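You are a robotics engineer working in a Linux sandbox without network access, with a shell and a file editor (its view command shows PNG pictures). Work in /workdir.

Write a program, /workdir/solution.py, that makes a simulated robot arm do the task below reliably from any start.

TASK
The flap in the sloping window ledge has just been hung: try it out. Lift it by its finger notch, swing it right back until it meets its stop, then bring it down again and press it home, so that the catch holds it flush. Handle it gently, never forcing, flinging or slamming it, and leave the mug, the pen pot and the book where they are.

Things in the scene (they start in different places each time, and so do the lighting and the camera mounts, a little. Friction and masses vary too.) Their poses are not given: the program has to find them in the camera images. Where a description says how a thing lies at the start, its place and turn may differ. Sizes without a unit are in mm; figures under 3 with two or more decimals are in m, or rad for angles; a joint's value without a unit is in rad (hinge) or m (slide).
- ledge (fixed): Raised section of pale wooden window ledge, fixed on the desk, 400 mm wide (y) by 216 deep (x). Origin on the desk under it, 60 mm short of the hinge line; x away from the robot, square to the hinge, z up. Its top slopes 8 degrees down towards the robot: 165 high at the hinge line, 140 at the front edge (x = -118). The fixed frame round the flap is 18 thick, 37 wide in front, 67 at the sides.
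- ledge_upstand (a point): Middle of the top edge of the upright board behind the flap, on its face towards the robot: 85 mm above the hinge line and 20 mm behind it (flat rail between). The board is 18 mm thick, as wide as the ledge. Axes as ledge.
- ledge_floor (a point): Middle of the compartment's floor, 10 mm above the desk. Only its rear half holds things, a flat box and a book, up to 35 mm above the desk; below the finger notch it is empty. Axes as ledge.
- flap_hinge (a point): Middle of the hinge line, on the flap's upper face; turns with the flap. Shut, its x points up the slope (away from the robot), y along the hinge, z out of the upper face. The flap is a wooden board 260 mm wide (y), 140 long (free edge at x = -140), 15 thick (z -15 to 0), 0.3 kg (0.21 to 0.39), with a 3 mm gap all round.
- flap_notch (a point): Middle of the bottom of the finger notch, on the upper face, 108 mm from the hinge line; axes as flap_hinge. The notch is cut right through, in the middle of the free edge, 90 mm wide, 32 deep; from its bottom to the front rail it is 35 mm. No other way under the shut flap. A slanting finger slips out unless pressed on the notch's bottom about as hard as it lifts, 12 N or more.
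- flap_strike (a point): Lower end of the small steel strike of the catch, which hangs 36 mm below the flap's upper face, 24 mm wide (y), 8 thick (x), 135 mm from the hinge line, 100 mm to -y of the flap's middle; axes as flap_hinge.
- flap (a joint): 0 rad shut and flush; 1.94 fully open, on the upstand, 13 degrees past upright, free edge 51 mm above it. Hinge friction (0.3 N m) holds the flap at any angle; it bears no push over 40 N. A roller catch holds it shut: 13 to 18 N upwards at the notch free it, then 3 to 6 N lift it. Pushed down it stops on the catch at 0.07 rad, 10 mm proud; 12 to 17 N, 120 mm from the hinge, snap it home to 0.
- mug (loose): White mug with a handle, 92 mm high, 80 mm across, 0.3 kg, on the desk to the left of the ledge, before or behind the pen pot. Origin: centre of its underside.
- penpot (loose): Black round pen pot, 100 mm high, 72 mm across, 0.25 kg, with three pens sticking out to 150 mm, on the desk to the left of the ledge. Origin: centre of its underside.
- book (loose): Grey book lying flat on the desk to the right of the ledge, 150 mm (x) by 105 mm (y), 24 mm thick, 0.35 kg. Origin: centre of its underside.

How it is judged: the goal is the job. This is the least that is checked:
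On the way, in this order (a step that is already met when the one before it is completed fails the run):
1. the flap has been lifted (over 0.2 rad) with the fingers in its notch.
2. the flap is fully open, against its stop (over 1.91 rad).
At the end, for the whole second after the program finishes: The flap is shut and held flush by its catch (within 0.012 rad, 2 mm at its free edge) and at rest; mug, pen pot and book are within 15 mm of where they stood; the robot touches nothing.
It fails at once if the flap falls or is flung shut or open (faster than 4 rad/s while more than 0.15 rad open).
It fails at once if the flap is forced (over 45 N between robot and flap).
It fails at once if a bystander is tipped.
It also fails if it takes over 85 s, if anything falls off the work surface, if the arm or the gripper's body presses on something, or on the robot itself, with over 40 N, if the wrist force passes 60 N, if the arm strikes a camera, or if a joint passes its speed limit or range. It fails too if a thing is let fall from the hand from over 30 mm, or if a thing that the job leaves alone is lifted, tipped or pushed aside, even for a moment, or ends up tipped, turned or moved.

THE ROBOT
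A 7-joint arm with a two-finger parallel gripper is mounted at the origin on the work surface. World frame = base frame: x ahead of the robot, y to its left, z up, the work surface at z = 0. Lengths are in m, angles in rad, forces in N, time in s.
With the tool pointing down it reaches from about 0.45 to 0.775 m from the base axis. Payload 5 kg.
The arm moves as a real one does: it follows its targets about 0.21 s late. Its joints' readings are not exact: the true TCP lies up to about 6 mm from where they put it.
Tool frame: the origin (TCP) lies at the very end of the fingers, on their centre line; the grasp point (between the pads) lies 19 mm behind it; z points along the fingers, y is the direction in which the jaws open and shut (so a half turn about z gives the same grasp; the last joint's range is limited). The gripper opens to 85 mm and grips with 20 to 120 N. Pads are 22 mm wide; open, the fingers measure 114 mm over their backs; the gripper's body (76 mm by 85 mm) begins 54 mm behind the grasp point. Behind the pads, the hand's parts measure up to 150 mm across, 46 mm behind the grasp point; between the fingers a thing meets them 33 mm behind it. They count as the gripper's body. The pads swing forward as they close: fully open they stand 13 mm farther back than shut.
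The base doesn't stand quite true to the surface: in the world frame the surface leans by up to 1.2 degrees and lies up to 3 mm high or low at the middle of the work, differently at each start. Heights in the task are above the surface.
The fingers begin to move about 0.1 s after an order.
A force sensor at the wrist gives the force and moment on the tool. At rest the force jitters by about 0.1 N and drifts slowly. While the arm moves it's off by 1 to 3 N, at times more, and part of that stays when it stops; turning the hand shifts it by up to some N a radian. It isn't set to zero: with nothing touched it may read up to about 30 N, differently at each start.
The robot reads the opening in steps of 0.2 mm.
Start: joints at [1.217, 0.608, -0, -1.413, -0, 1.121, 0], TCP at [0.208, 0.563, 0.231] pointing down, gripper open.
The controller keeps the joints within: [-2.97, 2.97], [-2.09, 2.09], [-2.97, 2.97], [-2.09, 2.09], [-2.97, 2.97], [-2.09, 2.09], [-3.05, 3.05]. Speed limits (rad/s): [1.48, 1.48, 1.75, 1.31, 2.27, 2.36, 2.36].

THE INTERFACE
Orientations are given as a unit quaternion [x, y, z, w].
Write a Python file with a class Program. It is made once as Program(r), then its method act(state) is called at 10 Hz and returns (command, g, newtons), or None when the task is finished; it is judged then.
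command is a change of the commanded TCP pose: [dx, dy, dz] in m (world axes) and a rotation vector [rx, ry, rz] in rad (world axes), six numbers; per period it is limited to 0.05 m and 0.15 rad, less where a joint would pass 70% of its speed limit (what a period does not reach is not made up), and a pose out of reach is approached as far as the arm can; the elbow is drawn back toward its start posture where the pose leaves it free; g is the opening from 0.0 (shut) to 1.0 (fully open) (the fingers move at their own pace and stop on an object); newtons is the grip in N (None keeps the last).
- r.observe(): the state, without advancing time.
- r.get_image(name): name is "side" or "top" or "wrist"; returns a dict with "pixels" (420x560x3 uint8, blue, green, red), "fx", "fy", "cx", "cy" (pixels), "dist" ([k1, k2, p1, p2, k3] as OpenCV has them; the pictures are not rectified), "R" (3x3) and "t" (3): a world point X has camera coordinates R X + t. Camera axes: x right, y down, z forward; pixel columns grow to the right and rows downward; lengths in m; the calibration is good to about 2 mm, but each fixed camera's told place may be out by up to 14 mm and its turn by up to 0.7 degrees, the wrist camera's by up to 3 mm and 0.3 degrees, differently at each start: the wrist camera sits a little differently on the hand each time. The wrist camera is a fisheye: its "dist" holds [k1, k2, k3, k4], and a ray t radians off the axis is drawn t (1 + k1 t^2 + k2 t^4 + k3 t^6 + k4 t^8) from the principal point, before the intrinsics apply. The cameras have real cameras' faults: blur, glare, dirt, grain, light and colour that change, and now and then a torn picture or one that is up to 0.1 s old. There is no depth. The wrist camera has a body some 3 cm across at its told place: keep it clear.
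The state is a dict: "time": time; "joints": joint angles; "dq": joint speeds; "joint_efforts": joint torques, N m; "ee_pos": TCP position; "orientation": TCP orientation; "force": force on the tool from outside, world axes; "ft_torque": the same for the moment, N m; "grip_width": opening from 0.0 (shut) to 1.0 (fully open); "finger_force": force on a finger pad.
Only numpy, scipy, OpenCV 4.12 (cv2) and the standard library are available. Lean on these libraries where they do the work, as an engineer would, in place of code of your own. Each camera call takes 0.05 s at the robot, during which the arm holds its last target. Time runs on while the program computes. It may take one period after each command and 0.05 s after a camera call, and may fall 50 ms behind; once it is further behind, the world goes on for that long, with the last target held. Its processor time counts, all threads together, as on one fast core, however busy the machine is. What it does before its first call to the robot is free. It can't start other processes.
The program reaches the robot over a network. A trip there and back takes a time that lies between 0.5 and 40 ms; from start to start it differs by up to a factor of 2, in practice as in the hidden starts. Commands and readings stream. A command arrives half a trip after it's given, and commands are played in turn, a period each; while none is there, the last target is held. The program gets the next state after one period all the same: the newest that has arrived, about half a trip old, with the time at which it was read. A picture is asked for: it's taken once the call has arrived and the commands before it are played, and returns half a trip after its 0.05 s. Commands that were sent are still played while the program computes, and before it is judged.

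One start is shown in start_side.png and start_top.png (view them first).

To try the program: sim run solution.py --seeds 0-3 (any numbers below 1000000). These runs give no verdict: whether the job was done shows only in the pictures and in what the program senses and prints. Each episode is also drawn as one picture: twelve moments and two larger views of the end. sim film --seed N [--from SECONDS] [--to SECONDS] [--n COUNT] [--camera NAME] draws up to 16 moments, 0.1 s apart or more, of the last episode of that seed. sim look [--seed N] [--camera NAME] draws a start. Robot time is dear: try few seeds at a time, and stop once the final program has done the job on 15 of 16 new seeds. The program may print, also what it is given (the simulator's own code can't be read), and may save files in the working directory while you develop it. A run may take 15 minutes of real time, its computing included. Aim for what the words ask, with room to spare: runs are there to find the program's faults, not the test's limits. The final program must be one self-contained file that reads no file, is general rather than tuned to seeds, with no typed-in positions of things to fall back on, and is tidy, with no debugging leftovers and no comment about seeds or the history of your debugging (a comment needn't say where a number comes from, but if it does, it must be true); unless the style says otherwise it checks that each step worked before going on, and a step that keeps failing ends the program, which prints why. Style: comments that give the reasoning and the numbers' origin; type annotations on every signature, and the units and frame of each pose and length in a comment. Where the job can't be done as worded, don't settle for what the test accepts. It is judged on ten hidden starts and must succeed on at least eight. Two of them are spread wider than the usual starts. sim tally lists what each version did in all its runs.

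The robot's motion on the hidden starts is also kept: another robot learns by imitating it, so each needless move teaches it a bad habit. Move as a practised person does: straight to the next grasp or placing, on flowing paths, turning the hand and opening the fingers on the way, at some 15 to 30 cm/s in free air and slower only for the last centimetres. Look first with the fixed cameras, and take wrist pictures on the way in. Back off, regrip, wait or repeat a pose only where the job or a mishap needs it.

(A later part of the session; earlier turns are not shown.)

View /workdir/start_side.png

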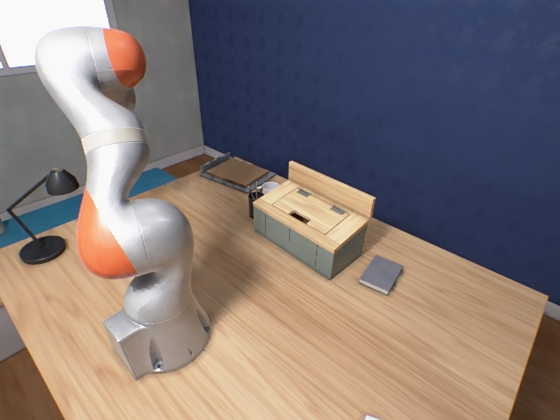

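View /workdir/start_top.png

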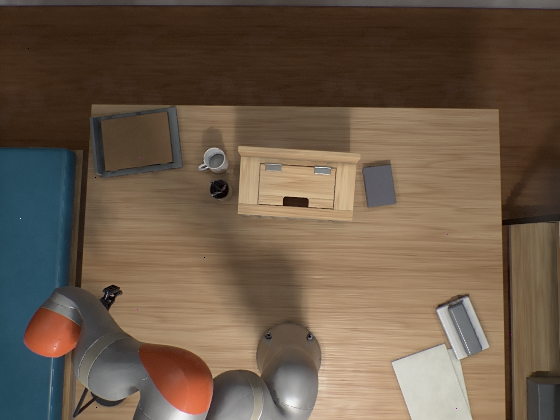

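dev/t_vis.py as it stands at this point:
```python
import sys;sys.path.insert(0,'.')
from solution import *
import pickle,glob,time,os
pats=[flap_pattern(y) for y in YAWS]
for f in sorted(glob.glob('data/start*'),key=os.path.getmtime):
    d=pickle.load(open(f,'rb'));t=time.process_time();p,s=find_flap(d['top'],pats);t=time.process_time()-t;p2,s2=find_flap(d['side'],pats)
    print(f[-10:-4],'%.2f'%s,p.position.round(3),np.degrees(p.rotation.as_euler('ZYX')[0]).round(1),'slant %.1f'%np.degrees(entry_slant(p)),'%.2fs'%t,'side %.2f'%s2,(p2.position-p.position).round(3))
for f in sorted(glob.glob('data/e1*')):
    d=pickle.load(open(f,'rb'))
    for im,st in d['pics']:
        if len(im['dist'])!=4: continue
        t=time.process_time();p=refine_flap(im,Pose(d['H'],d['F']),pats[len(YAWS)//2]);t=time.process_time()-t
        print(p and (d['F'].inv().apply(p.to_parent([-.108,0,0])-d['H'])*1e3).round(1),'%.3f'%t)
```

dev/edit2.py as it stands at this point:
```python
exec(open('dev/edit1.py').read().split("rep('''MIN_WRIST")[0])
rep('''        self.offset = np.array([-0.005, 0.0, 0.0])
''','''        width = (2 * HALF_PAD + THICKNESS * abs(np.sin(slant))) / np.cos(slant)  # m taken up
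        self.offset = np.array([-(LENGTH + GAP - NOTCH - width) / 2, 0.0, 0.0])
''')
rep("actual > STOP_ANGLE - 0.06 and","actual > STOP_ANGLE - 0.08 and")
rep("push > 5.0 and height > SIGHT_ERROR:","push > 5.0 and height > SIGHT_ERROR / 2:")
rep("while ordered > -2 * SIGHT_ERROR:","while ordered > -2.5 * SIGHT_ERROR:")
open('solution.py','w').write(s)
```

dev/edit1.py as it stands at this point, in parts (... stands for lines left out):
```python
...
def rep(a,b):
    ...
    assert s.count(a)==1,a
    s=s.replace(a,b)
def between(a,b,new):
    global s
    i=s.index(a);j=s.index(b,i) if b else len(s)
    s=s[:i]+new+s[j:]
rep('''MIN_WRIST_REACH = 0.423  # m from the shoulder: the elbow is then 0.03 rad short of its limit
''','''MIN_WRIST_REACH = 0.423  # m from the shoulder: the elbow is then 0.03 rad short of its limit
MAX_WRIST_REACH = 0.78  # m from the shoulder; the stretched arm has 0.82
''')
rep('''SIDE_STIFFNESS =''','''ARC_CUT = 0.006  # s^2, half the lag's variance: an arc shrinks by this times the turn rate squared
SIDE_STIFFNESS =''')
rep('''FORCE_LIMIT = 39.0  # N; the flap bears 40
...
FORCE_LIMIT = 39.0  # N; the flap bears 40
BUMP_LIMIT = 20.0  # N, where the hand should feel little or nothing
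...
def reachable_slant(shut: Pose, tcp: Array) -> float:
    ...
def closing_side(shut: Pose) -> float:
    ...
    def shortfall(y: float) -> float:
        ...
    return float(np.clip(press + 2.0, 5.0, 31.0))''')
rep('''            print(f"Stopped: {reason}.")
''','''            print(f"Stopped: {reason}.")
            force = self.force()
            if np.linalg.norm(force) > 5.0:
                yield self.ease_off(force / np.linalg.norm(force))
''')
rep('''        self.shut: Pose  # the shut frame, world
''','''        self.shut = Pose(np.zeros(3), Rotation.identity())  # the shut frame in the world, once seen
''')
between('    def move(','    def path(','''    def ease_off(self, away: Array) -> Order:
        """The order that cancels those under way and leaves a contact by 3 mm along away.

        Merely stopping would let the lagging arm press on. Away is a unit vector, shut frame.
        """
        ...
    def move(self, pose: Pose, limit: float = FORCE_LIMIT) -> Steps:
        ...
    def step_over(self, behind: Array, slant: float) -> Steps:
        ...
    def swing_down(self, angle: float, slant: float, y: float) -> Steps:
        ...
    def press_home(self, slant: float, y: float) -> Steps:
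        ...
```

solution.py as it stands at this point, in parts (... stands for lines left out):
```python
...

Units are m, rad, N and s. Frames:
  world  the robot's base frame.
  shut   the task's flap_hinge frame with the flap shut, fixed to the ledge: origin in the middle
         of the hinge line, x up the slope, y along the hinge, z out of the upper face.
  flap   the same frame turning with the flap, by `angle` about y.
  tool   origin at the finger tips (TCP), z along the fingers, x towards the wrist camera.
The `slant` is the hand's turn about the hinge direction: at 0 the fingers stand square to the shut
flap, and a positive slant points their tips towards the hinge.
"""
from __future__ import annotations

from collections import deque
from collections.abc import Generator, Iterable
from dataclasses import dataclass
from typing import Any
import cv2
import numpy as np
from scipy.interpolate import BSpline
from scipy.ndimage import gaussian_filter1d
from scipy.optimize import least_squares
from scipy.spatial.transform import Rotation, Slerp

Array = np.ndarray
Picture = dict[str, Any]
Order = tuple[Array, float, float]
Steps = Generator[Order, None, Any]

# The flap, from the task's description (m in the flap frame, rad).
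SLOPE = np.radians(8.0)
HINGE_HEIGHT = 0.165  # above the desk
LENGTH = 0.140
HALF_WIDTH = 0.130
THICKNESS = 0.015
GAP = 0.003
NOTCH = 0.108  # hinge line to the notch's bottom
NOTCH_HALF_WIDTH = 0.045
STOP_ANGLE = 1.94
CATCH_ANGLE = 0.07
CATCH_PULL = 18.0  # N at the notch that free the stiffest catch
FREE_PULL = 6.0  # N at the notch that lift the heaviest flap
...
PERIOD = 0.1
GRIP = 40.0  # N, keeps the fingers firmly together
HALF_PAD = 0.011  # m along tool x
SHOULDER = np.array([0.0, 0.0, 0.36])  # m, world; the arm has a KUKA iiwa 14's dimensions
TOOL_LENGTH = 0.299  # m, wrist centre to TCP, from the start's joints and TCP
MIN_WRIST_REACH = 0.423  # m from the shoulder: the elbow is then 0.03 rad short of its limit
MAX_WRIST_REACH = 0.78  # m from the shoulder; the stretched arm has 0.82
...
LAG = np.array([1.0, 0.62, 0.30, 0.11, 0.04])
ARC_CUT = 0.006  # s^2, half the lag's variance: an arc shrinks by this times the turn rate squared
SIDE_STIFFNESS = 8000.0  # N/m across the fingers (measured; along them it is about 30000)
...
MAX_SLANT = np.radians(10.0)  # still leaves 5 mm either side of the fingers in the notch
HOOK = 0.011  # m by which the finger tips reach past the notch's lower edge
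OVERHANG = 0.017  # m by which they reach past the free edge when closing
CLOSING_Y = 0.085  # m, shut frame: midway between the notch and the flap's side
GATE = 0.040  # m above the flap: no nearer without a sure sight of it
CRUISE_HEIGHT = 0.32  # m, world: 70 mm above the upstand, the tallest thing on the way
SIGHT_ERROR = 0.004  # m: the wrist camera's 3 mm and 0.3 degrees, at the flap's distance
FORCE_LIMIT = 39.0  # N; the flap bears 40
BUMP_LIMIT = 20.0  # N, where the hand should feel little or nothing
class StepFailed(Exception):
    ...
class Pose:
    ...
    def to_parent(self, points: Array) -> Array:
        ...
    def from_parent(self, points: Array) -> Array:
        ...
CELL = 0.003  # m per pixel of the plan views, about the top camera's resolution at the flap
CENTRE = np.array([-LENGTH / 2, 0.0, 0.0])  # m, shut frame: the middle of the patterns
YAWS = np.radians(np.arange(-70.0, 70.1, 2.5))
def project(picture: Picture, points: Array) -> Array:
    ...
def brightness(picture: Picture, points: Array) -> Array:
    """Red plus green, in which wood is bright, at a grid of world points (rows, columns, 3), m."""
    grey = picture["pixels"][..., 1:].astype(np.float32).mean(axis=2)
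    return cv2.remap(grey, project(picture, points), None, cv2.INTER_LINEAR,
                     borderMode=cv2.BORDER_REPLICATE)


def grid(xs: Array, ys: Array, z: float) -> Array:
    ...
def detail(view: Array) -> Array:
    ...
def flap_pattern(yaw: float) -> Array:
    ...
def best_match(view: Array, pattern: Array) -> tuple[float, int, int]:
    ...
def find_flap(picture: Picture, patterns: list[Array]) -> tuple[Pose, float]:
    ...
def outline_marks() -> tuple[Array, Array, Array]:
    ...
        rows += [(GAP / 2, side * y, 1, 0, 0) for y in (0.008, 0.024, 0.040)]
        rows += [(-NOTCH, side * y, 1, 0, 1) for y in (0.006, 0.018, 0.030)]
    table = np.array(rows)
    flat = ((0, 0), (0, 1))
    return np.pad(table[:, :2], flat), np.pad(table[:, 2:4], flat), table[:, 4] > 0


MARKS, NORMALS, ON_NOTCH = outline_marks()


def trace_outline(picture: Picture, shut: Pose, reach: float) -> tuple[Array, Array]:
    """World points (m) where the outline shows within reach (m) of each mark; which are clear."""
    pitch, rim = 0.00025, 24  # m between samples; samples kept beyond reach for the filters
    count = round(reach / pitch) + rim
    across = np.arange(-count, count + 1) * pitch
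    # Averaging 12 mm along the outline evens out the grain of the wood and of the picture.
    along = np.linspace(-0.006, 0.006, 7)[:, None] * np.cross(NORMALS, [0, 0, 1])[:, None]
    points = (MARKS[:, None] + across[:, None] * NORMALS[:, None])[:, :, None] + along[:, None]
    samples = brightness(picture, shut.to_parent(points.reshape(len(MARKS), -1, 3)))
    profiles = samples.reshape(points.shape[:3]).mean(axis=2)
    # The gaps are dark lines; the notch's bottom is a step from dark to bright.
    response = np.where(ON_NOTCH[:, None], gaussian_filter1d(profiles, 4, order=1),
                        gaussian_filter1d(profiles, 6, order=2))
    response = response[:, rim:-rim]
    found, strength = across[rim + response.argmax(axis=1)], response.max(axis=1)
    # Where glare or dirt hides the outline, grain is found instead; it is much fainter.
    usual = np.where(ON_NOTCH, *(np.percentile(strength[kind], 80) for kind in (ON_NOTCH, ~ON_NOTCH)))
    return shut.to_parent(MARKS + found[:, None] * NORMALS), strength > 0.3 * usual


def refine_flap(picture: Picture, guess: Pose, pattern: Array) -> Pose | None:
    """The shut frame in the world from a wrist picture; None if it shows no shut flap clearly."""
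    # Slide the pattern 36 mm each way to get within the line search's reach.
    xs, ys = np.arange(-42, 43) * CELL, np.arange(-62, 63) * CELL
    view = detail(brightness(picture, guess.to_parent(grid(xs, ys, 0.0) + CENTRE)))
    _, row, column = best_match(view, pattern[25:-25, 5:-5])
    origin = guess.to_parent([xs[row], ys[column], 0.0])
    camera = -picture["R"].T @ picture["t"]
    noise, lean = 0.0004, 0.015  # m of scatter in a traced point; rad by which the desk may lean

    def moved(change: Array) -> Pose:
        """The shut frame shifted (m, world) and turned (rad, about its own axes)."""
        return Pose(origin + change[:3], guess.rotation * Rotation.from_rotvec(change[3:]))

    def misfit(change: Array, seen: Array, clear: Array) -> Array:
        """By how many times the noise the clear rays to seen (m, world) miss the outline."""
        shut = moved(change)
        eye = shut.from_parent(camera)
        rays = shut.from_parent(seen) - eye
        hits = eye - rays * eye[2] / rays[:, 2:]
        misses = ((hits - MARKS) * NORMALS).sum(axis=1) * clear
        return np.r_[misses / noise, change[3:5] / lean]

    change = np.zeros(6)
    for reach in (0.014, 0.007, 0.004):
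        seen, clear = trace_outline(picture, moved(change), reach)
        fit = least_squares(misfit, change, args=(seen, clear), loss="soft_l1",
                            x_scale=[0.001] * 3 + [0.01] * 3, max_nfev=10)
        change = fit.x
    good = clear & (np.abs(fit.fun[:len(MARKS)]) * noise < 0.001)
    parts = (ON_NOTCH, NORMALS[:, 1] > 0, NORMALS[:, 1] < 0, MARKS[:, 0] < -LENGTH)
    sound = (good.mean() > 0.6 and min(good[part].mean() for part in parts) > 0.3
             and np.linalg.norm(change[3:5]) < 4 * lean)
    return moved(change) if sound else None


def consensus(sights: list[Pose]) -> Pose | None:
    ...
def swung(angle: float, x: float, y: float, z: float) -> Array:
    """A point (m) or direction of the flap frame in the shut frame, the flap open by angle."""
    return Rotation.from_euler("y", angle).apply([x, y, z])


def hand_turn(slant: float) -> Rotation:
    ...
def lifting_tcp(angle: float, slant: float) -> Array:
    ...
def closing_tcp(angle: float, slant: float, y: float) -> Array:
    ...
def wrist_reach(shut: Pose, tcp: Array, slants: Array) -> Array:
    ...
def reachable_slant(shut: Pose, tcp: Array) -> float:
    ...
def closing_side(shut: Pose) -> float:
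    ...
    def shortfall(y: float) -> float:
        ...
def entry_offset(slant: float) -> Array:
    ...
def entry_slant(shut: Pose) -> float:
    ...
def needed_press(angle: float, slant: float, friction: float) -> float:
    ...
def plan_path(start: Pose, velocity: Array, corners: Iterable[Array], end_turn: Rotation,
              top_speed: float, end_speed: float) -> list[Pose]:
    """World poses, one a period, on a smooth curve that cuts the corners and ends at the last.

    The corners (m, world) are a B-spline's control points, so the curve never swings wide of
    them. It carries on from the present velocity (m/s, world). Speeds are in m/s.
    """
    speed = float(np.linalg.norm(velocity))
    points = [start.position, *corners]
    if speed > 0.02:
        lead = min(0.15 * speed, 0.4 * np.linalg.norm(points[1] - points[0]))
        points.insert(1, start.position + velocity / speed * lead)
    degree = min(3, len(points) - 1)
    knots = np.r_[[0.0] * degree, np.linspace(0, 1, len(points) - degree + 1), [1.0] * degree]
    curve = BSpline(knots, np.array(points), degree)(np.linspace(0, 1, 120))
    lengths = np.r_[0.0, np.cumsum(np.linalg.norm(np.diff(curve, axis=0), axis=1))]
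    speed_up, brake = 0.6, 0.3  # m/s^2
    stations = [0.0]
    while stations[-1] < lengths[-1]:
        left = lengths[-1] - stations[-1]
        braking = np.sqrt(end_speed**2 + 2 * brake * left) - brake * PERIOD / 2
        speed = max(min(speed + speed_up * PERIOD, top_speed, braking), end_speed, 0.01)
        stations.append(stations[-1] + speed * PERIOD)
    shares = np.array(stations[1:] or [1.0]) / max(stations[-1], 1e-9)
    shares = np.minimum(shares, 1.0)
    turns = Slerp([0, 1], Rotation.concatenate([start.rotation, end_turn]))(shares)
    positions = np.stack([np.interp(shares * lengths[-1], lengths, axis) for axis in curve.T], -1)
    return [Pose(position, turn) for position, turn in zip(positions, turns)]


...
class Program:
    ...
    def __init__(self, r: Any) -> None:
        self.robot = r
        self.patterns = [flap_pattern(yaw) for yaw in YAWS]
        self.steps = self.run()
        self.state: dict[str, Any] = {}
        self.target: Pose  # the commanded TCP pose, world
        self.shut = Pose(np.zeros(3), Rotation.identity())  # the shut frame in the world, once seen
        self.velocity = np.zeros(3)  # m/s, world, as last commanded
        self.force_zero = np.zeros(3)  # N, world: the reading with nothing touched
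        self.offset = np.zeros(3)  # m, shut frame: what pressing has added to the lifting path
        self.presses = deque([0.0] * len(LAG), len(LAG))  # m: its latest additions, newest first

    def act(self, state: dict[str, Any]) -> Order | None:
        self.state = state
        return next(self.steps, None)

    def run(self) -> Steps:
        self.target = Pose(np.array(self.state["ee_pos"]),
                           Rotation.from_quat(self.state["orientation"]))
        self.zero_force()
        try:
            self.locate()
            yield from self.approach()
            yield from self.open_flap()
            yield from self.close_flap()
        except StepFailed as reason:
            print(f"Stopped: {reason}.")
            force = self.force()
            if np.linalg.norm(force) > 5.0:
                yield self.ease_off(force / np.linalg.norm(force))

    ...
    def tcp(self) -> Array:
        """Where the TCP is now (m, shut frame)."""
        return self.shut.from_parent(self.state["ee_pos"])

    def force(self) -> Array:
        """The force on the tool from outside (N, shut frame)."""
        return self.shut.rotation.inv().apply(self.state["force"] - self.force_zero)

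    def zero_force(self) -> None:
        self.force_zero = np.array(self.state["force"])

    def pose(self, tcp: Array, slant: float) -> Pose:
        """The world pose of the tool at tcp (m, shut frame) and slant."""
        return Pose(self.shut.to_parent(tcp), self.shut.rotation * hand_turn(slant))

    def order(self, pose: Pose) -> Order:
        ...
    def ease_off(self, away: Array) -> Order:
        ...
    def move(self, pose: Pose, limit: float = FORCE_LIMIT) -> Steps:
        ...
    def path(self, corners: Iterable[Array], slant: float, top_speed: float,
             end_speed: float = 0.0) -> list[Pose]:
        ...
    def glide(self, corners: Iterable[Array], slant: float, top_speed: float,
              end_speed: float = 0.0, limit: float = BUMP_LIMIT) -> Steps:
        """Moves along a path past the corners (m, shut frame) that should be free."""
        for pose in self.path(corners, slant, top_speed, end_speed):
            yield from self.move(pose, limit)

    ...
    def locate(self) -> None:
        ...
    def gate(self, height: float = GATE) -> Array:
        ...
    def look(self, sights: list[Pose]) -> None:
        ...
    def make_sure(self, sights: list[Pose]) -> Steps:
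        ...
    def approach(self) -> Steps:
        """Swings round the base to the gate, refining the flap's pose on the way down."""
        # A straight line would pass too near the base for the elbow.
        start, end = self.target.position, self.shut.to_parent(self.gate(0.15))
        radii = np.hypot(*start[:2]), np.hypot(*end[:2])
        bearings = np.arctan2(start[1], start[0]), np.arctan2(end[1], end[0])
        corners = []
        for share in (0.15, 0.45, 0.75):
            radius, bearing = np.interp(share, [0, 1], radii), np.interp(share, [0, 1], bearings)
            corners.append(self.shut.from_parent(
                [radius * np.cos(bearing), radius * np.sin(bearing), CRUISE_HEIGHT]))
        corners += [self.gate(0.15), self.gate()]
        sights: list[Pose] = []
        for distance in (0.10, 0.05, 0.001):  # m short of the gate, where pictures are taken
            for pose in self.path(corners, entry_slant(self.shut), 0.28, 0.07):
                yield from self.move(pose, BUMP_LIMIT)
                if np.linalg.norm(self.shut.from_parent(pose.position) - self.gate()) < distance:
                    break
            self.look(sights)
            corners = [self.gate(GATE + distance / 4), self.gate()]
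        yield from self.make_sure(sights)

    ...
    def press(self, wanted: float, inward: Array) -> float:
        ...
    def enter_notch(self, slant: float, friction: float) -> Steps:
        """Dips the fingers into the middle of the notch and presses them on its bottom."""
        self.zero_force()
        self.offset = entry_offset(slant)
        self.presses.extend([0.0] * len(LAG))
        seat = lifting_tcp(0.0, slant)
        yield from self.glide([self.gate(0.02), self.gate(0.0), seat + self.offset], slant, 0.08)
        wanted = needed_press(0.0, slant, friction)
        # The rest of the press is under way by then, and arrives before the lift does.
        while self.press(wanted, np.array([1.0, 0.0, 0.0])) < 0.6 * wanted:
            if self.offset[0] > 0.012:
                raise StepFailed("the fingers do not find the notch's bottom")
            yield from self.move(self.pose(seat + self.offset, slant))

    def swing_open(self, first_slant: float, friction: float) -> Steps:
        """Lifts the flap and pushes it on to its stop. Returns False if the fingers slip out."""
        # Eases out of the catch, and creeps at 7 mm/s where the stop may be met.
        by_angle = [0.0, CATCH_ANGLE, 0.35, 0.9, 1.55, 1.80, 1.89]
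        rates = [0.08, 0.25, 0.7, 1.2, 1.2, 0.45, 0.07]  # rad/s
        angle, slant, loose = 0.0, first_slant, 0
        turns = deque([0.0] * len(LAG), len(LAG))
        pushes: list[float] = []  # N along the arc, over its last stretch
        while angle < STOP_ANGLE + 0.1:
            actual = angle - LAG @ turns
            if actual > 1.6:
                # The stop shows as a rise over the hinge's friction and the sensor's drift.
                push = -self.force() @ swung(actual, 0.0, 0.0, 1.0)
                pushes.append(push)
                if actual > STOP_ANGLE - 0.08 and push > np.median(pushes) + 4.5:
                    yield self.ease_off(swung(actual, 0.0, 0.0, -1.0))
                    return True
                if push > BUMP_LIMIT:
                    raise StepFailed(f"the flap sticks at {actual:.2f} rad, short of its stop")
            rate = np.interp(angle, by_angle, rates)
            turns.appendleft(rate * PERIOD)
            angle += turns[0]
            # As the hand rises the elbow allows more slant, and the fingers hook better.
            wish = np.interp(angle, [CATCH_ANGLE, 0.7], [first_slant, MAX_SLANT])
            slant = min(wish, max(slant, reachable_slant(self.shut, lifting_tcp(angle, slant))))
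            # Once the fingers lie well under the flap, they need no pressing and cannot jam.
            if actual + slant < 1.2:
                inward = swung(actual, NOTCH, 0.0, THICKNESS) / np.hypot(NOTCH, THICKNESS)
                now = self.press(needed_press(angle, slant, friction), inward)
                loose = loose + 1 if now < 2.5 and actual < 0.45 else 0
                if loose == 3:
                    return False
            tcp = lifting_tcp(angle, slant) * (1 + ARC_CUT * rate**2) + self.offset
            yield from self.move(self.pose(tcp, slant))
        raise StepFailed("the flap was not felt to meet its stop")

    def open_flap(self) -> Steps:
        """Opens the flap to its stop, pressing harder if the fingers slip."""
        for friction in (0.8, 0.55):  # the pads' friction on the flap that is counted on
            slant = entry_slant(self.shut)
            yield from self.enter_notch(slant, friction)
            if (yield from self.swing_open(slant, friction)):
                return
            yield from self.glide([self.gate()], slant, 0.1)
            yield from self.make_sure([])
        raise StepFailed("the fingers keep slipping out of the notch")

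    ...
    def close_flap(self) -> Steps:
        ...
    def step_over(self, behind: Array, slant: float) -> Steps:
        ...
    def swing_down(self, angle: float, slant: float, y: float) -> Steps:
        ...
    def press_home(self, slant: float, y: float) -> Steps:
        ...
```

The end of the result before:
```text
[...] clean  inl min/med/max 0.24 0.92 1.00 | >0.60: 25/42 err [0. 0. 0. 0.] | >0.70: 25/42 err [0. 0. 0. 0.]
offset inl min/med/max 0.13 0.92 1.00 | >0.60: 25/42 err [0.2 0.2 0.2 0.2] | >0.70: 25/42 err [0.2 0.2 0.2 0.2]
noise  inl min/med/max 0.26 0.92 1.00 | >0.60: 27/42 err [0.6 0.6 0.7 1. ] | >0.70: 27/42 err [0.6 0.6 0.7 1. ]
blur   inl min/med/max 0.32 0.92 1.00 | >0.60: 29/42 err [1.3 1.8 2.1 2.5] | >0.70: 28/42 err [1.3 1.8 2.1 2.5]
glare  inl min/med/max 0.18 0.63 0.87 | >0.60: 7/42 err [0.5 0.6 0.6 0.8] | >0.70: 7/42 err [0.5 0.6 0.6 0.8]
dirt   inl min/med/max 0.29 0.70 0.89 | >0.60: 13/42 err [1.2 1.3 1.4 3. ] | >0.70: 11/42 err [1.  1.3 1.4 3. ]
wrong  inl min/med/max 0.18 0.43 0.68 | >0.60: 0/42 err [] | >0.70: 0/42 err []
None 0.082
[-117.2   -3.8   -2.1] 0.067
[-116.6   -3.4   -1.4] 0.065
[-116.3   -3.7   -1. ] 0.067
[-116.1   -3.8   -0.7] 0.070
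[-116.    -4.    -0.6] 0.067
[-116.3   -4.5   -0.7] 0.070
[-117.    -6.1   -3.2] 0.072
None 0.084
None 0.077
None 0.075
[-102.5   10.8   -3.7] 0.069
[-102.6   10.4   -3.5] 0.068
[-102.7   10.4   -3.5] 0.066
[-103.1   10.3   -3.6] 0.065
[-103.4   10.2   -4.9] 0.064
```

```bash
cd /workdir; cat > dev/edit5.py <<'E'
exec(open('dev/edit1.py').read().split("rep('''MIN_WRIST")[0])
rep('''MARKS, NORMALS, ON_NOTCH = outline_marks()
''','''MARKS, NORMALS, ON_NOTCH = outline_marks()
# Which marks lie on the left, right, front and rear gap, and on the notch.
PARTS = (NORMALS[:, 1] > 0, NORMALS[:, 1] < 0, MARKS[:, 0] < -LENGTH, MARKS[:, 0] > 0, ON_NOTCH)
''')
between('''    # Where glare or dirt hides''','def refine_flap','''    # Where glare or dirt hides the outline, the much fainter grain is found instead. Each part
    # has its own standard, as light and motion blur treat them differently.
    usual = sum(part * np.percentile(strength[part], 80) for part in PARTS)
    return shut.to_parent(MARKS + found[:, None] * NORMALS), strength > 0.3 * usual


''')
between('''    parts = (ON''','''    return moved(change) if''','''    sound = (good.mean() > 0.6 and good[ON_NOTCH].mean() > 0.3
             and np.linalg.norm(change[3:5]) < 4 * lean)
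''')
open('solution.py','w').write(s)
E
python3 dev/edit5.py;python3 dev/stress.py; cp solution.py dev/keep.py; sed -i 's/(0.014, 0.007, 0.004)/(0.011, 0.006, 0.003)/' solution.py; python3 dev/stress.py
```

```text
2.9 0.5 0.8 2.9 0.3 0.3 2.2 0.7 0.5 1.9 0.8 0.2 4.4 0.3 0.2 2.8 0.3 0.7 3.7 0.7 0.6 4.5 1.5 0.4 2.6 0.6 0.8 2.2 0.8 0.5 3.0 0.4 0.3 2.2 0.6 0.5 1.8 0.6 0.4 1.6 0.8 0.7 
clean  inl min/med/max 0.76 0.97 1.00 | >0.60: 42/42 err [0. 0. 0. 0.] | >0.70: 42/42 err [0. 0. 0. 0.]
offset inl min/med/max 0.76 0.97 1.00 | >0.60: 42/42 err [0.2 0.2 0.2 0.3] | >0.70: 42/42 err [0.2 0.2 0.2 0.3]
noise  inl min/med/max 0.74 0.95 1.00 | >0.60: 42/42 err [2.7 3.  3.3 5. ] | >0.70: 42/42 err [2.7 3.  3.3 5. ]
blur   inl min/med/max 0.61 0.92 1.00 | >0.60: 42/42 err [2.1 2.1 2.2 2.8] | >0.70: 39/42 err [1.9 2.1 2.1 2.2]
glare  inl min/med/max 0.21 0.70 0.92 | >0.60: 31/42 err [2.6 3.9 4.  4.7] | >0.70: 21/42 err [1.5 1.7 2.  2.1]
dirt   inl min/med/max 0.45 0.86 0.92 | >0.60: 35/42 err [2.1 2.4 3.5 4.2] | >0.70: 32/42 err [1.8 1.9 2.1 4.2]
wrong  inl min/med/max 0.18 0.41 0.71 | >0.60: 2/42 err [54.3 88.8] | >0.70: 1/42 err [54.3]
2.9 0.5 0.8 2.9 0.3 0.3 2.2 0.7 0.5 1.9 0.8 0.2 4.4 0.3 0.2 2.8 0.3 0.7 3.7 0.7 0.6 4.5 1.5 0.4 2.6 0.6 0.8 2.2 0.8 0.5 4.2 0.4 0.3 2.2 0.6 0.5 1.8 0.6 0.4 1.6 0.8 0.7 
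clean  inl min/med/max 0.82 0.97 1.00 | >0.60: 42/42 err [0. 0. 0. 0.] | >0.70: 42/42 err [0. 0. 0. 0.]
offset inl min/med/max 0.74 0.97 1.00 | >0.60: 40/42 err [0.2 0.2 0.2 0.3] | >0.70: 40/42 err [0.2 0.2 0.2 0.3]
noise  inl min/med/max 0.71 0.95 1.00 | >0.60: 42/42 err [2.7 3.1 5.1 5.4] | >0.70: 42/42 err [2.7 3.1 5.1 5.4]
blur   inl min/med/max 0.61 0.92 1.00 | >0.60: 42/42 err [2.1 2.3 2.6 2.8] | >0.70: 40/42 err [2.1 2.1 2.3 2.6]
glare  inl min/med/max 0.21 0.70 0.92 | >0.60: 31/42 err [2.6 3.9 4.  4.7] | >0.70: 21/42 err [1.5 1.7 2.  2.1]
dirt   inl min/med/max 0.53 0.86 0.92 | >0.60: 36/42 err [2.2 2.3 3.3 3.4] | >0.70: 33/42 err [1.9 2.2 3.3 3.4]
wrong  inl min/med/max 0.21 0.45 0.74 | >0.60: 3/42 err [54.3 65.1 88.9] | >0.70: 2/42 err [54.3 65.1]
```

```bash
cd /workdir; cp dev/keep.py solution.py; cat > dev/edit6.py <<'E'
exec(open('dev/edit1.py').read().split("rep('''MIN_WRIST")[0])
rep('''    grey = picture["pixels"][..., 1:].astype(np.float32).mean(axis=2)
''','''    _, green, red = cv2.split(picture["pixels"])
    grey = cv2.addWeighted(green, 0.5, red, 0.5, 0.0, dtype=cv2.CV_32F)
''')
rep('"""Red plus green, in which wood is bright, at a grid of world points (rows, columns, 3), m."""','"""Mean of red and green, in which wood is bright, at world points (rows, columns, 3), m."""')
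rep("while angle < STOP_ANGLE + 0.1:","while angle < STOP_ANGLE + 0.15:")
rep('''            yield from self.close_flap()
''','''            yield from self.close_flap()
            print("Done: the flap met its stop and is home in its catch.")
''')
rep('''Order = tuple[Array, float, float]
Steps = Generator[Order, None, Any]
''','''Order = tuple[Array, float, float]  # change of the TCP pose (m and rad, world), opening, grip (N)
Steps = Generator[Order, None, Any]
''')
rep('''        self.shut = Pose(np.zeros(3), Rotation.identity())  # the shut frame in the world, once seen
''','''        self.shut: Pose  # the shut frame, world
''')
rep('''        self.zero_force()
        try:
            self.locate()
''','''        self.zero_force()
        try:
            self.locate()
''')
rep('''    def act(self, state: dict[str, Any]) -> Order | None:
''','''    def act(self, state: dict[str, Any]) -> Order | None:
        """The next order, or None once the job has ended."""
''')
rep('''    def run(self) -> Steps:
''','''    def run(self) -> Steps:
        """The whole job. If a step fails, says why and takes any load off the hand."""
''')
rep('''    def zero_force(self) -> None:
''','''    def zero_force(self) -> None:
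        """Takes the present reading as no force; the sensor's zero wanders as the arm moves."""
''')
rep('''        """Opens the flap to its stop, pressing harder if the fingers slip."""
        for friction in (0.8, 0.55):  # the pads' friction on the flap that is counted on
''','''        """Opens the flap to its stop, trying again with a harder press if the fingers slip."""
        for friction in (0.8, 0.55):  # counted on between pads and flap; it measures about 1
''')
rep('''    """A point (m) or direction''','''    """A point (m) or direction''')
rep('''The `slant` is the hand's turn''','''The `slant` (rad) is the hand's turn''')
rep('''        """Moves along a path past the corners (m, shut frame) that should be free."""''','''        """Moves along a path past the corners (m, shut frame); speeds in m/s, limit in N."""''')
rep('''    curve = BSpline(knots''','''    curve = BSpline(knots''')
rep('''    shares = np.array(stations[1:] or [1.0]) / max(stations[-1], 1e-9)
    shares = np.minimum(shares, 1.0)
''','''    shares = np.array(stations[1:]) / stations[-1] if len(stations) > 1 else np.ones(1)
''')
rep('''        """Swings round the base to the gate, refining the flap's pose on the way down."""
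        # A straight line would pass too near the base for the elbow.
''','''        """Swings round the base to the gate, refining the flap's pose on the way down."""
        # A straight line would pass too near the base for the elbow. Corners: m, shut frame.
''')
rep('''            if self.offset[0] > 0.012:''','''            if self.offset[0] > 3 * SIGHT_ERROR:''')
rep('''                loose = loose + 1''','''                # Slipping fingers lose their press, and are out of the notch well before 0.45 rad.
                loose = loose + 1''')
open('solution.py','w').write(s)
E
python3 dev/edit6.py; awk 'length>100{print FILENAME": "FNR}' solution.py; python3 dev/t_vis.py | sed -n '1,4p;17,21p'; sed -n '150,600p' solution.py
```

```text
solution.py: 14
6b6f2e 0.66 [0.583 0.201 0.165] 12.5 slant 7.0 0.44s side 0.48 [-0.01  -0.039  0.   ]
ce21c3 0.71 [ 0.641 -0.2    0.165] -42.5 slant 10.0 0.26s side 0.50 [-0.033 -0.015  0.   ]
bc5f84 0.64 [ 0.574 -0.186  0.165] 10.0 slant 10.0 0.18s side 0.53 [-0.019  0.006  0.   ]
791bdf 0.68 [ 0.572 -0.102  0.165] -17.5 slant -3.0 0.18s side 0.58 [-0.009  0.006  0.   ]
[-118.4   -5.6   -3.7] 0.052
[-117.2   -3.8   -2.1] 0.046
[-116.6   -3.4   -1.4] 0.046
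[-116.3   -3.7   -1. ] 0.049
[-116.1   -3.8   -0.7] 0.048
    look[(depth > NOTCH) & (depth < LENGTH + GAP) & (y < NOTCH_HALF_WIDTH)] = 40.0
    # The two grey hinge plates, measured in the pictures.
    look[(depth > 0) & (depth < 0.024) & (y > 0.057) & (y < 0.114)] = 150.0
    look = cv2.resize(look, (111, 111), interpolation=cv2.INTER_AREA)
    return detail(cv2.GaussianBlur(look, (0, 0), 0.8))


def best_match(view: Array, pattern: Array) -> tuple[float, int, int]:
    """The pattern's best correlation with the view, and the row and column of its middle there."""
    _, score, _, (column, row) = cv2.minMaxLoc(
        cv2.matchTemplate(view, pattern, cv2.TM_CCOEFF_NORMED))
    return score, row + pattern.shape[0] // 2, column + pattern.shape[1] // 2


def find_flap(picture: Picture, patterns: list[Array]) -> tuple[Pose, float]:
    """The shut frame in the world, to some 20 mm, from a fixed camera; and the match's score."""
    xs, ys = np.arange(0.2, 1.0, CELL), np.arange(-0.6, 0.6, CELL)  # m, world: all within reach
    height = HINGE_HEIGHT + CENTRE[0] * np.sin(SLOPE)
    view = detail(brightness(picture, grid(xs, ys, height)))
    (score, row, column), yaw = max(zip((best_match(view, p) for p in patterns), YAWS))
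    rotation = Rotation.from_euler("ZY", [yaw, -SLOPE])
    return Pose(np.array([xs[row], ys[column], height]) - rotation.apply(CENTRE), rotation), score


def outline_marks() -> tuple[Array, Array, Array]:
    """Points on the flap's outline (m, shut frame), their normals, and which are on the notch."""
    rows = []
    for side in (-1.0, 1.0):
        rows += [(-x, side * (HALF_WIDTH + GAP / 2), 0, side, 0)
                 for x in np.linspace(0.018, 0.130, 8)]
        rows += [(-LENGTH - GAP / 2, side * y, 1, 0, 0) for y in np.linspace(0.058, 0.122, 5)]
        rows += [(GAP / 2, side * y, 1, 0, 0) for y in (0.008, 0.024, 0.040)]
        rows += [(-NOTCH, side * y, 1, 0, 1) for y in (0.006, 0.018, 0.030)]
    table = np.array(rows)
    flat = ((0, 0), (0, 1))
    return np.pad(table[:, :2], flat), np.pad(table[:, 2:4], flat), table[:, 4] > 0


MARKS, NORMALS, ON_NOTCH = outline_marks()
# Which marks lie on the left, right, front and rear gap, and on the notch.
PARTS = (NORMALS[:, 1] > 0, NORMALS[:, 1] < 0, MARKS[:, 0] < -LENGTH, MARKS[:, 0] > 0, ON_NOTCH)


def trace_outline(picture: Picture, shut: Pose, reach: float) -> tuple[Array, Array]:
    """World points (m) where the outline shows within reach (m) of each mark; which are clear."""
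    pitch, rim = 0.00025, 24  # m between samples; samples kept beyond reach for the filters
    count = round(reach / pitch) + rim
    across = np.arange(-count, count + 1) * pitch
    # Averaging 12 mm along the outline evens out the grain of the wood and of the picture.
    along = np.linspace(-0.006, 0.006, 7)[:, None] * np.cross(NORMALS, [0, 0, 1])[:, None]
    points = (MARKS[:, None] + across[:, None] * NORMALS[:, None])[:, :, None] + along[:, None]
    samples = brightness(picture, shut.to_parent(points.reshape(len(MARKS), -1, 3)))
    profiles = samples.reshape(points.shape[:3]).mean(axis=2)
    # The gaps are dark lines; the notch's bottom is a step from dark to bright.
    response = np.where(ON_NOTCH[:, None], gaussian_filter1d(profiles, 4, order=1),
                        gaussian_filter1d(profiles, 6, order=2))
    response = response[:, rim:-rim]
    found, strength = across[rim + response.argmax(axis=1)], response.max(axis=1)
    # Where glare or dirt hides the outline, the much fainter grain is found instead. Each part
    # has its own standard, as light and motion blur treat them differently.
    usual = sum(part * np.percentile(strength[part], 80) for part in PARTS)
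    return shut.to_parent(MARKS + found[:, None] * NORMALS), strength > 0.3 * usual


def refine_flap(picture: Picture, guess: Pose, pattern: Array) -> Pose | None:
    """The shut frame in the world from a wrist picture; None if it shows no shut flap clearly."""
    # Slide the pattern 36 mm each way to get within the line search's reach.
    xs, ys = np.arange(-42, 43) * CELL, np.arange(-62, 63) * CELL
    view = detail(brightness(picture, guess.to_parent(grid(xs, ys, 0.0) + CENTRE)))
    _, row, column = best_match(view, pattern[25:-25, 5:-5])
    origin = guess.to_parent([xs[row], ys[column], 0.0])
    camera = -picture["R"].T @ picture["t"]
    noise, lean = 0.0004, 0.015  # m of scatter in a traced point; rad by which the desk may lean

    def moved(change: Array) -> Pose:
        """The shut frame shifted (m, world) and turned (rad, about its own axes)."""
        return Pose(origin + change[:3], guess.rotation * Rotation.from_rotvec(change[3:]))

    def misfit(change: Array, seen: Array, clear: Array) -> Array:
        """By how many times the noise the clear rays to seen (m, world) miss the outline."""
        shut = moved(change)
        eye = shut.from_parent(camera)
        rays = shut.from_parent(seen) - eye
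        hits = eye - rays * eye[2] / rays[:, 2:]
        misses = ((hits - MARKS) * NORMALS).sum(axis=1) * clear
        return np.r_[misses / noise, change[3:5] / lean]

    change = np.zeros(6)
    for reach in (0.014, 0.007, 0.004):
        seen, clear = trace_outline(picture, moved(change), reach)
        fit = least_squares(misfit, change, args=(seen, clear), loss="soft_l1",
                            x_scale=[0.001] * 3 + [0.01] * 3, max_nfev=10)
        change = fit.x
    good = clear & (np.abs(fit.fun[:len(MARKS)]) * noise < 0.001)
    sound = (good.mean() > 0.6 and good[ON_NOTCH].mean() > 0.3
             and np.linalg.norm(change[3:5]) < 4 * lean)
    return moved(change) if sound else None


def consensus(sights: list[Pose]) -> Pose | None:
    """The mean of the two latest sights of the shut frame that put the notch within 2 mm."""
    notches = [sight.to_parent([-NOTCH, 0.0, 0.0]) for sight in sights]
    for late in reversed(range(len(sights))):
        for early in reversed(range(late)):
            if np.linalg.norm(notches[late] - notches[early]) < 0.002:
                a, b = sights[early], sights[late]
                return Pose((a.position + b.position) / 2,
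                            Rotation.concatenate([a.rotation, b.rotation]).mean())
    return None


# -------------------------------------------------------------------------------------- geometry

def swung(angle: float, x: float, y: float, z: float) -> Array:
    """A point (m) or direction of the flap frame in the shut frame, the flap open by angle."""
    return Rotation.from_euler("y", angle).apply([x, y, z])


def hand_turn(slant: float) -> Rotation:
    """The tool's turn in the shut frame: pads' sides to the hinge, camera over the flap."""
    return Rotation.from_euler("xy", [np.pi, -slant])


def lifting_tcp(angle: float, slant: float) -> Array:
    """The TCP (m, shut frame) at which the fingers bear on the flap from below, at angle."""
    turn, tilt = hand_turn(slant), angle + slant
    if tilt > np.pi / 2:  # the tips' front corner is on the underside
        return swung(angle, HOOK - NOTCH, 0.0, -THICKNESS) - turn.apply([HALF_PAD, 0.0, 0.0])
    # The pads' sides lie on the notch's lower edge, or on its upper edge while they lean over it.
    lean = THICKNESS * max(0.0, -np.sin(tilt))
    return swung(angle, -NOTCH, 0.0, -THICKNESS) + turn.apply([-HALF_PAD - lean, 0.0, HOOK])


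def closing_tcp(angle: float, slant: float, y: float) -> Array:
    """The TCP (m, shut frame) at which the fingers bear on the flap from above, at angle and y."""
    turn, tilt = hand_turn(slant), angle + slant
    if tilt > np.pi / 2:  # the pads' sides lie on the free edge
        return swung(angle, -LENGTH, y, 0.0) + turn.apply([HALF_PAD, 0.0, OVERHANG])
    # The tips' rear corner is on the upper face, or their front corner if that is the lower one.
    rise = 2 * HALF_PAD * max(0.0, -np.sin(tilt))
    return swung(angle, OVERHANG - LENGTH, y, rise) + turn.apply([HALF_PAD, 0.0, 0.0])


def wrist_reach(shut: Pose, tcp: Array, slants: Array) -> Array:
    """Distances (m) from shoulder to wrist with the TCP at tcp (m, shut frame), by slant."""
    fingers = np.stack([np.sin(slants), np.zeros_like(slants), -np.cos(slants)], -1)
    return np.linalg.norm(shut.to_parent(tcp - TOOL_LENGTH * fingers) - SHOULDER, axis=-1)


def reachable_slant(shut: Pose, tcp: Array) -> float:
    """The most slant, up to MAX_SLANT, that the folded elbow allows at tcp (m, shut frame)."""
    slants = np.linspace(MAX_SLANT, -0.4, 30)
    return float(np.interp(MIN_WRIST_REACH, wrist_reach(shut, tcp, slants), slants))


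def closing_side(shut: Pose) -> float:
    """The y (m, shut frame) at which to close the flap: by the catch, if the arm has room there."""

    def shortfall(y: float) -> float:
        """How far (m) the wrist would leave its range, at the start or the end of the swing."""
        far = wrist_reach(shut, closing_tcp(STOP_ANGLE + 0.1, MAX_SLANT, y), np.array(MAX_SLANT))
        near = wrist_reach(shut, closing_tcp(0.0, 0.0, y), np.array(0.0))
        return max(0.0, far - MAX_WRIST_REACH, MIN_WRIST_REACH - near)

    return min((-CLOSING_Y, CLOSING_Y), key=shortfall)


def entry_offset(slant: float) -> Array:
    """The shift (m, shut frame) that takes the fingers from the notch's bottom to its middle."""
    width = (2 * HALF_PAD + THICKNESS * abs(np.sin(slant))) / np.cos(slant)
    return np.array([-(LENGTH + GAP - NOTCH - width) / 2, 0.0, 0.0])


def entry_slant(shut: Pose) -> float:
    """The slant for freeing the catch.

    The notch's lower edge moves 8 degrees backwards as it rises, which undoes as much slant.
    So where little slant can be had, fingers leaning 3 degrees the other way hold better:
    they bear on the upper edge, which rises straight.
    """
    slant = reachable_slant(shut, lifting_tcp(0.0, 0.0) + entry_offset(0.0))
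    return slant if slant > np.radians(5.0) else min(slant, np.radians(-3.0))


def needed_press(angle: float, slant: float, friction: float) -> float:
    """The force (N) towards the hinge that keeps the fingers from slipping out of the notch."""
    pull = np.interp(angle, [0.3 * CATCH_ANGLE, 1.2 * CATCH_ANGLE], [CATCH_PULL, FREE_PULL])
    wedge = angle + slant
    if wedge > 0:
        wedge -= np.arctan(THICKNESS / NOTCH)
    press = pull / np.tan(min(wedge + np.arctan(friction), 1.5))
    # 2 N more for the moving sensor's error; at most 36 N together with CATCH_PULL.
    return float(np.clip(press + 2.0, 5.0, 31.0))


def plan_path(start: Pose, velocity: Array, corners: Iterable[Array], end_turn: Rotation,
              top_speed: float, end_speed: float) -> list[Pose]:
    """World poses, one a period, on a smooth curve that cuts the corners and ends at the last.

    The corners (m, world) are a B-spline's control points, so the curve never swings wide of
    them. It carries on from the present velocity (m/s, world). Speeds are in m/s.
    """
    speed = float(np.linalg.norm(velocity))
    points = [start.position, *corners]
    if speed > 0.02:
        lead = min(0.15 * speed, 0.4 * np.linalg.norm(points[1] - points[0]))
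        points.insert(1, start.position + velocity / speed * lead)
    degree = min(3, len(points) - 1)
    knots = np.r_[[0.0] * degree, np.linspace(0, 1, len(points) - degree + 1), [1.0] * degree]
    curve = BSpline(knots, np.array(points), degree)(np.linspace(0, 1, 120))
    lengths = np.r_[0.0, np.cumsum(np.linalg.norm(np.diff(curve, axis=0), axis=1))]
    speed_up, brake = 0.6, 0.3  # m/s^2
    stations = [0.0]
    while stations[-1] < lengths[-1]:
        left = lengths[-1] - stations[-1]
        braking = np.sqrt(end_speed**2 + 2 * brake * left) - brake * PERIOD / 2
        speed = max(min(speed + speed_up * PERIOD, top_speed, braking), end_speed, 0.01)
        stations.append(stations[-1] + speed * PERIOD)
    shares = np.array(stations[1:]) / stations[-1] if len(stations) > 1 else np.ones(1)
    turns = Slerp([0, 1], Rotation.concatenate([start.rotation, end_turn]))(shares)
    positions = np.stack([np.interp(shares * lengths[-1], lengths, axis) for axis in curve.T], -1)
    return [Pose(position, turn) for position, turn in zip(positions, turns)]


# --------------------------------------------------------------------------------------- the job

class Program:
    """Runs the job as a generator that gives one order a period."""

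    def __init__(self, r: Any) -> None:
        self.robot = r
        self.patterns = [flap_pattern(yaw) for yaw in YAWS]
        self.steps = self.run()
        self.state: dict[str, Any] = {}
        self.target: Pose  # the commanded TCP pose, world
        self.shut: Pose  # the shut frame, world
        self.velocity = np.zeros(3)  # m/s, world, as last commanded
        self.force_zero = np.zeros(3)  # N, world: the reading with nothing touched
        self.offset = np.zeros(3)  # m, shut frame: what pressing has added to the lifting path
        self.presses = deque([0.0] * len(LAG), len(LAG))  # m: its latest additions, newest first

    def act(self, state: dict[str, Any]) -> Order | None:
        """The next order, or None once the job has ended."""
        self.state = state
        return next(self.steps, None)

    def run(self) -> Steps:
        """The whole job. If a step fails, says why and takes any load off the hand."""
        self.target = Pose(np.array(self.state["ee_pos"]),
                           Rotation.from_quat(self.state["orientation"]))
        self.zero_force()
        try:
            self.locate()
            yield from self.approach()
            yield from self.open_flap()
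            yield from self.close_flap()
            print("Done: the flap met its stop and is home in its catch.")
        except StepFailed as reason:
            print(f"Stopped: {reason}.")
            force = self.force()
            if np.linalg.norm(force) > 5.0:
                yield self.ease_off(force / np.linalg.norm(force))

    # Sensing and moving.

    def tcp(self) -> Array:
        """Where the TCP is now (m, shut frame)."""
        return self.shut.from_parent(self.state["ee_pos"])

    def force(self) -> Array:
        """The force on the tool from outside (N, shut frame)."""
        return self.shut.rotation.inv().apply(self.state["force"] - self.force_zero)

    def zero_force(self) -> None:
        """Takes the present reading as no force; the sensor's zero wanders as the arm moves."""
        self.force_zero = np.array(self.state["force"])

    def pose(self, tcp: Array, slant: float) -> Pose:
        """The world pose of the tool at tcp (m, shut frame) and slant."""
        return Pose(self.shut.to_parent(tcp), self.shut.rotation * hand_turn(slant))

    def order(self, pose: Pose) -> Order:
        """The order that moves the target to pose (world), with the fingers shut."""
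        shift = pose.position - self.target.position
        turn = (pose.rotation * self.target.rotation.inv()).as_rotvec()
        self.target, self.velocity = pose, shift / PERIOD
        return np.r_[shift, turn], 0.0, GRIP

    def ease_off(self, away: Array) -> Order:
        """The order that cancels those under way and leaves a contact by 3 mm along away.

        Merely stopping would let the lagging arm press on. Away is a unit vector, shut frame.
        """
        return self.order(Pose(self.shut.to_parent(self.tcp() + 0.003 * away),
                               self.target.rotation))

    def move(self, pose: Pose, limit: float = FORCE_LIMIT) -> Steps:
        """One period towards pose (world); fails on a force over limit (N)."""
        force = np.linalg.norm(self.force())
        if force > limit:
            raise StepFailed(f"the hand met {force:.0f} N, more than that step should take")
        yield self.order(pose)

    def path(self, corners: Iterable[Array], slant: float, top_speed: float,
             end_speed: float = 0.0) -> list[Pose]:
        """World poses from the target past the corners (m, shut frame), ending at slant."""
        return plan_path(self.target, self.velocity, self.shut.to_parent(np.array(corners)),
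                         self.shut.rotation * hand_turn(slant), top_speed, end_speed)

    def glide(self, corners: Iterable[Array], slant: float, top_speed: float,
              end_speed: float = 0.0, limit: float = BUMP_LIMIT) -> Steps:
        """Moves along a path past the corners (m, shut frame); speeds in m/s, limit in N."""
        for pose in self.path(corners, slant, top_speed, end_speed):
            yield from self.move(pose, limit)

    # Finding the flap.

    def locate(self) -> None:
        """Finds the flap with a fixed camera; the top one places it better."""
        for camera in ("top", "top", "side", "top", "side"):
            self.shut, score = find_flap(self.robot.get_image(camera), self.patterns)
            if score > 0.42:  # from above the flap scores about 0.65, other things about 0.3
                return
        raise StepFailed("the fixed cameras show no shut flap")

    def gate(self, height: float = GATE) -> Array:
        """The point (m, shut frame) at height (m) over the middle of the notch."""
        return np.array([-(NOTCH + LENGTH + GAP) / 2, 0.0, height])

    def look(self, sights: list[Pose]) -> None:
        """Takes a wrist picture and adds what it shows of the shut frame (world) to sights."""
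        sight = refine_flap(self.robot.get_image("wrist"), self.shut, self.patterns[len(YAWS) // 2])
        if sight is not None:
            sights.append(sight)
            self.shut = consensus(sights) or sight

    def make_sure(self, sights: list[Pose]) -> Steps:
        """Waits at the gate until two sights agree: a single picture may be torn or stale."""
        for _ in range(8):
            if consensus(sights) is not None:
                return
            yield from self.glide([self.gate()], entry_slant(self.shut), 0.1)
            self.look(sights)
        raise StepFailed("the wrist camera shows no shut flap")

    def approach(self) -> Steps:
        """Swings round the base to the gate, refining the flap's pose on the way down."""
        # A straight line would pass too near the base for the elbow. Corners: m, shut frame.
        start, end = self.target.position, self.shut.to_parent(self.gate(0.15))
        radii = np.hypot(*start[:2]), np.hypot(*end[:2])
        bearings = np.arctan2(start[1], start[0]), np.arctan2(end[1], end[0])
        corners = []
        for share in (0.15, 0.45, 0.75):
            radius, bearing = np.interp(share, [0, 1], radii), np.interp(share, [0, 1], bearings)
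            corners.append(self.shut.from_parent(
                [radius * np.cos(bearing), radius * np.sin(bearing), CRUISE_HEIGHT]))
        corners += [self.gate(0.15), self.gate()]
        sights: list[Pose] = []
        for distance in (0.10, 0.05, 0.001):  # m short of the gate, where pictures are taken
            for pose in self.path(corners, entry_slant(self.shut), 0.28, 0.07):
                yield from self.move(pose, BUMP_LIMIT)
                if np.linalg.norm(self.shut.from_parent(pose.position) - self.gate()) < distance:
                    break
            self.look(sights)
            corners = [self.gate(GATE + distance / 4), self.gate()]
        yield from self.make_sure(sights)

    # Opening.

    def press(self, wanted: float, inward: Array) -> float:
        """Adjusts the offset to press with wanted (N) along inward (unit vector, shut frame).

        What the arm has yet to carry out counts as pressed already, so its lag causes no
        overshoot. Returns the present press (N).
        """
        now = -self.force() @ inward
        coming = SIDE_STIFFNESS * (LAG @ self.presses)
        step = float(np.clip(0.6 * (wanted - now - coming) / SIDE_STIFFNESS, -0.0015, 0.0015))
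        self.presses.appendleft(step)
        self.offset = self.offset + step * inward
        return now

    def enter_notch(self, slant: float, friction: float) -> Steps:
        """Dips the fingers into the middle of the notch and presses them on its bottom."""
        self.zero_force()
        self.offset = entry_offset(slant)
        self.presses.extend([0.0] * len(LAG))
        seat = lifting_tcp(0.0, slant)
        yield from self.glide([self.gate(0.02), self.gate(0.0), seat + self.offset], slant, 0.08)
        wanted = needed_press(0.0, slant, friction)
        # The rest of the press is under way by then, and arrives before the lift does.
        while self.press(wanted, np.array([1.0, 0.0, 0.0])) < 0.6 * wanted:
            if self.offset[0] > 3 * SIGHT_ERROR:
                raise StepFailed("the fingers do not find the notch's bottom")
            yield from self.move(self.pose(seat + self.offset, slant))

    def swing_open(self, first_slant: float, friction: float) -> Steps:
        """Lifts the flap and pushes it on to its stop. Returns False if the fingers slip out."""
        # Eases out of the catch, and creeps at 7 mm/s where the stop may be met.
        by_angle = [0.0, CATCH_ANGLE, 0.35, 0.9, 1.55, 1.80, 1.89]
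        rates = [0.08, 0.25, 0.7, 1.2, 1.2, 0.45, 0.07]  # rad/s
        angle, slant, loose = 0.0, first_slant, 0
        turns = deque([0.0] * len(LAG), len(LAG))
        pushes: list[float] = []  # N along the arc, over its last stretch
        while angle < STOP_ANGLE + 0.15:
            actual = angle - LAG @ turns
            if actual > 1.6:
                # The stop shows as a rise over the hinge's friction and the sensor's drift.
                push = -self.force() @ swung(actual, 0.0, 0.0, 1.0)
                pushes.append(push)
                if actual > STOP_ANGLE - 0.08 and push > np.median(pushes) + 4.5:
                    yield self.ease_off(swung(actual, 0.0, 0.0, -1.0))
                    return True
                if push > BUMP_LIMIT:
                    raise StepFailed(f"the flap sticks at {actual:.2f} rad, short of its stop")
            rate = np.interp(angle, by_angle, rates)
            turns.appendleft(rate * PERIOD)
            angle += turns[0]
            # As the hand rises the elbow allows more slant, and the fingers hook better.
            wish = np.interp(angle, [CATCH_ANGLE, 0.7], [first_slant, MAX_SLANT])
            slant = min(wish, max(slant, reachable_slant(self.shut, lifting_tcp(angle, slant))))
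            # Once the fingers lie well under the flap, they need no pressing and cannot jam.
            if actual + slant < 1.2:
                inward = swung(actual, NOTCH, 0.0, THICKNESS) / np.hypot(NOTCH, THICKNESS)
                now = self.press(needed_press(angle, slant, friction), inward)
                # Slipping fingers lose their press, and are out of the notch well before 0.45 rad.
                loose = loose + 1 if now < 2.5 and actual < 0.45 else 0
                if loose == 3:
                    return False
            tcp = lifting_tcp(angle, slant) * (1 + ARC_CUT * rate**2) + self.offset
            yield from self.move(self.pose(tcp, slant))
        raise StepFailed("the flap was not felt to meet its stop")

    def open_flap(self) -> Steps:
        """Opens the flap to its stop, trying again with a harder press if the fingers slip."""
        for friction in (0.8, 0.55):  # counted on between pads and flap; it measures about 1
            slant = entry_slant(self.shut)
            yield from self.enter_notch(slant, friction)
            if (yield from self.swing_open(slant, friction)):
                return
            yield from self.glide([self.gate()], slant, 0.1)
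            yield from self.make_sure([])
        raise StepFailed("the fingers keep slipping out of the notch")

    # Closing.

    def close_flap(self) -> Steps:
        """Steps over the free edge, draws the flap down beside the notch and presses it home."""
        y = closing_side(self.shut)
        slant = reachable_slant(self.shut, closing_tcp(0.0, 0.0, y))
        start = STOP_ANGLE + SIGHT_ERROR / LENGTH
```

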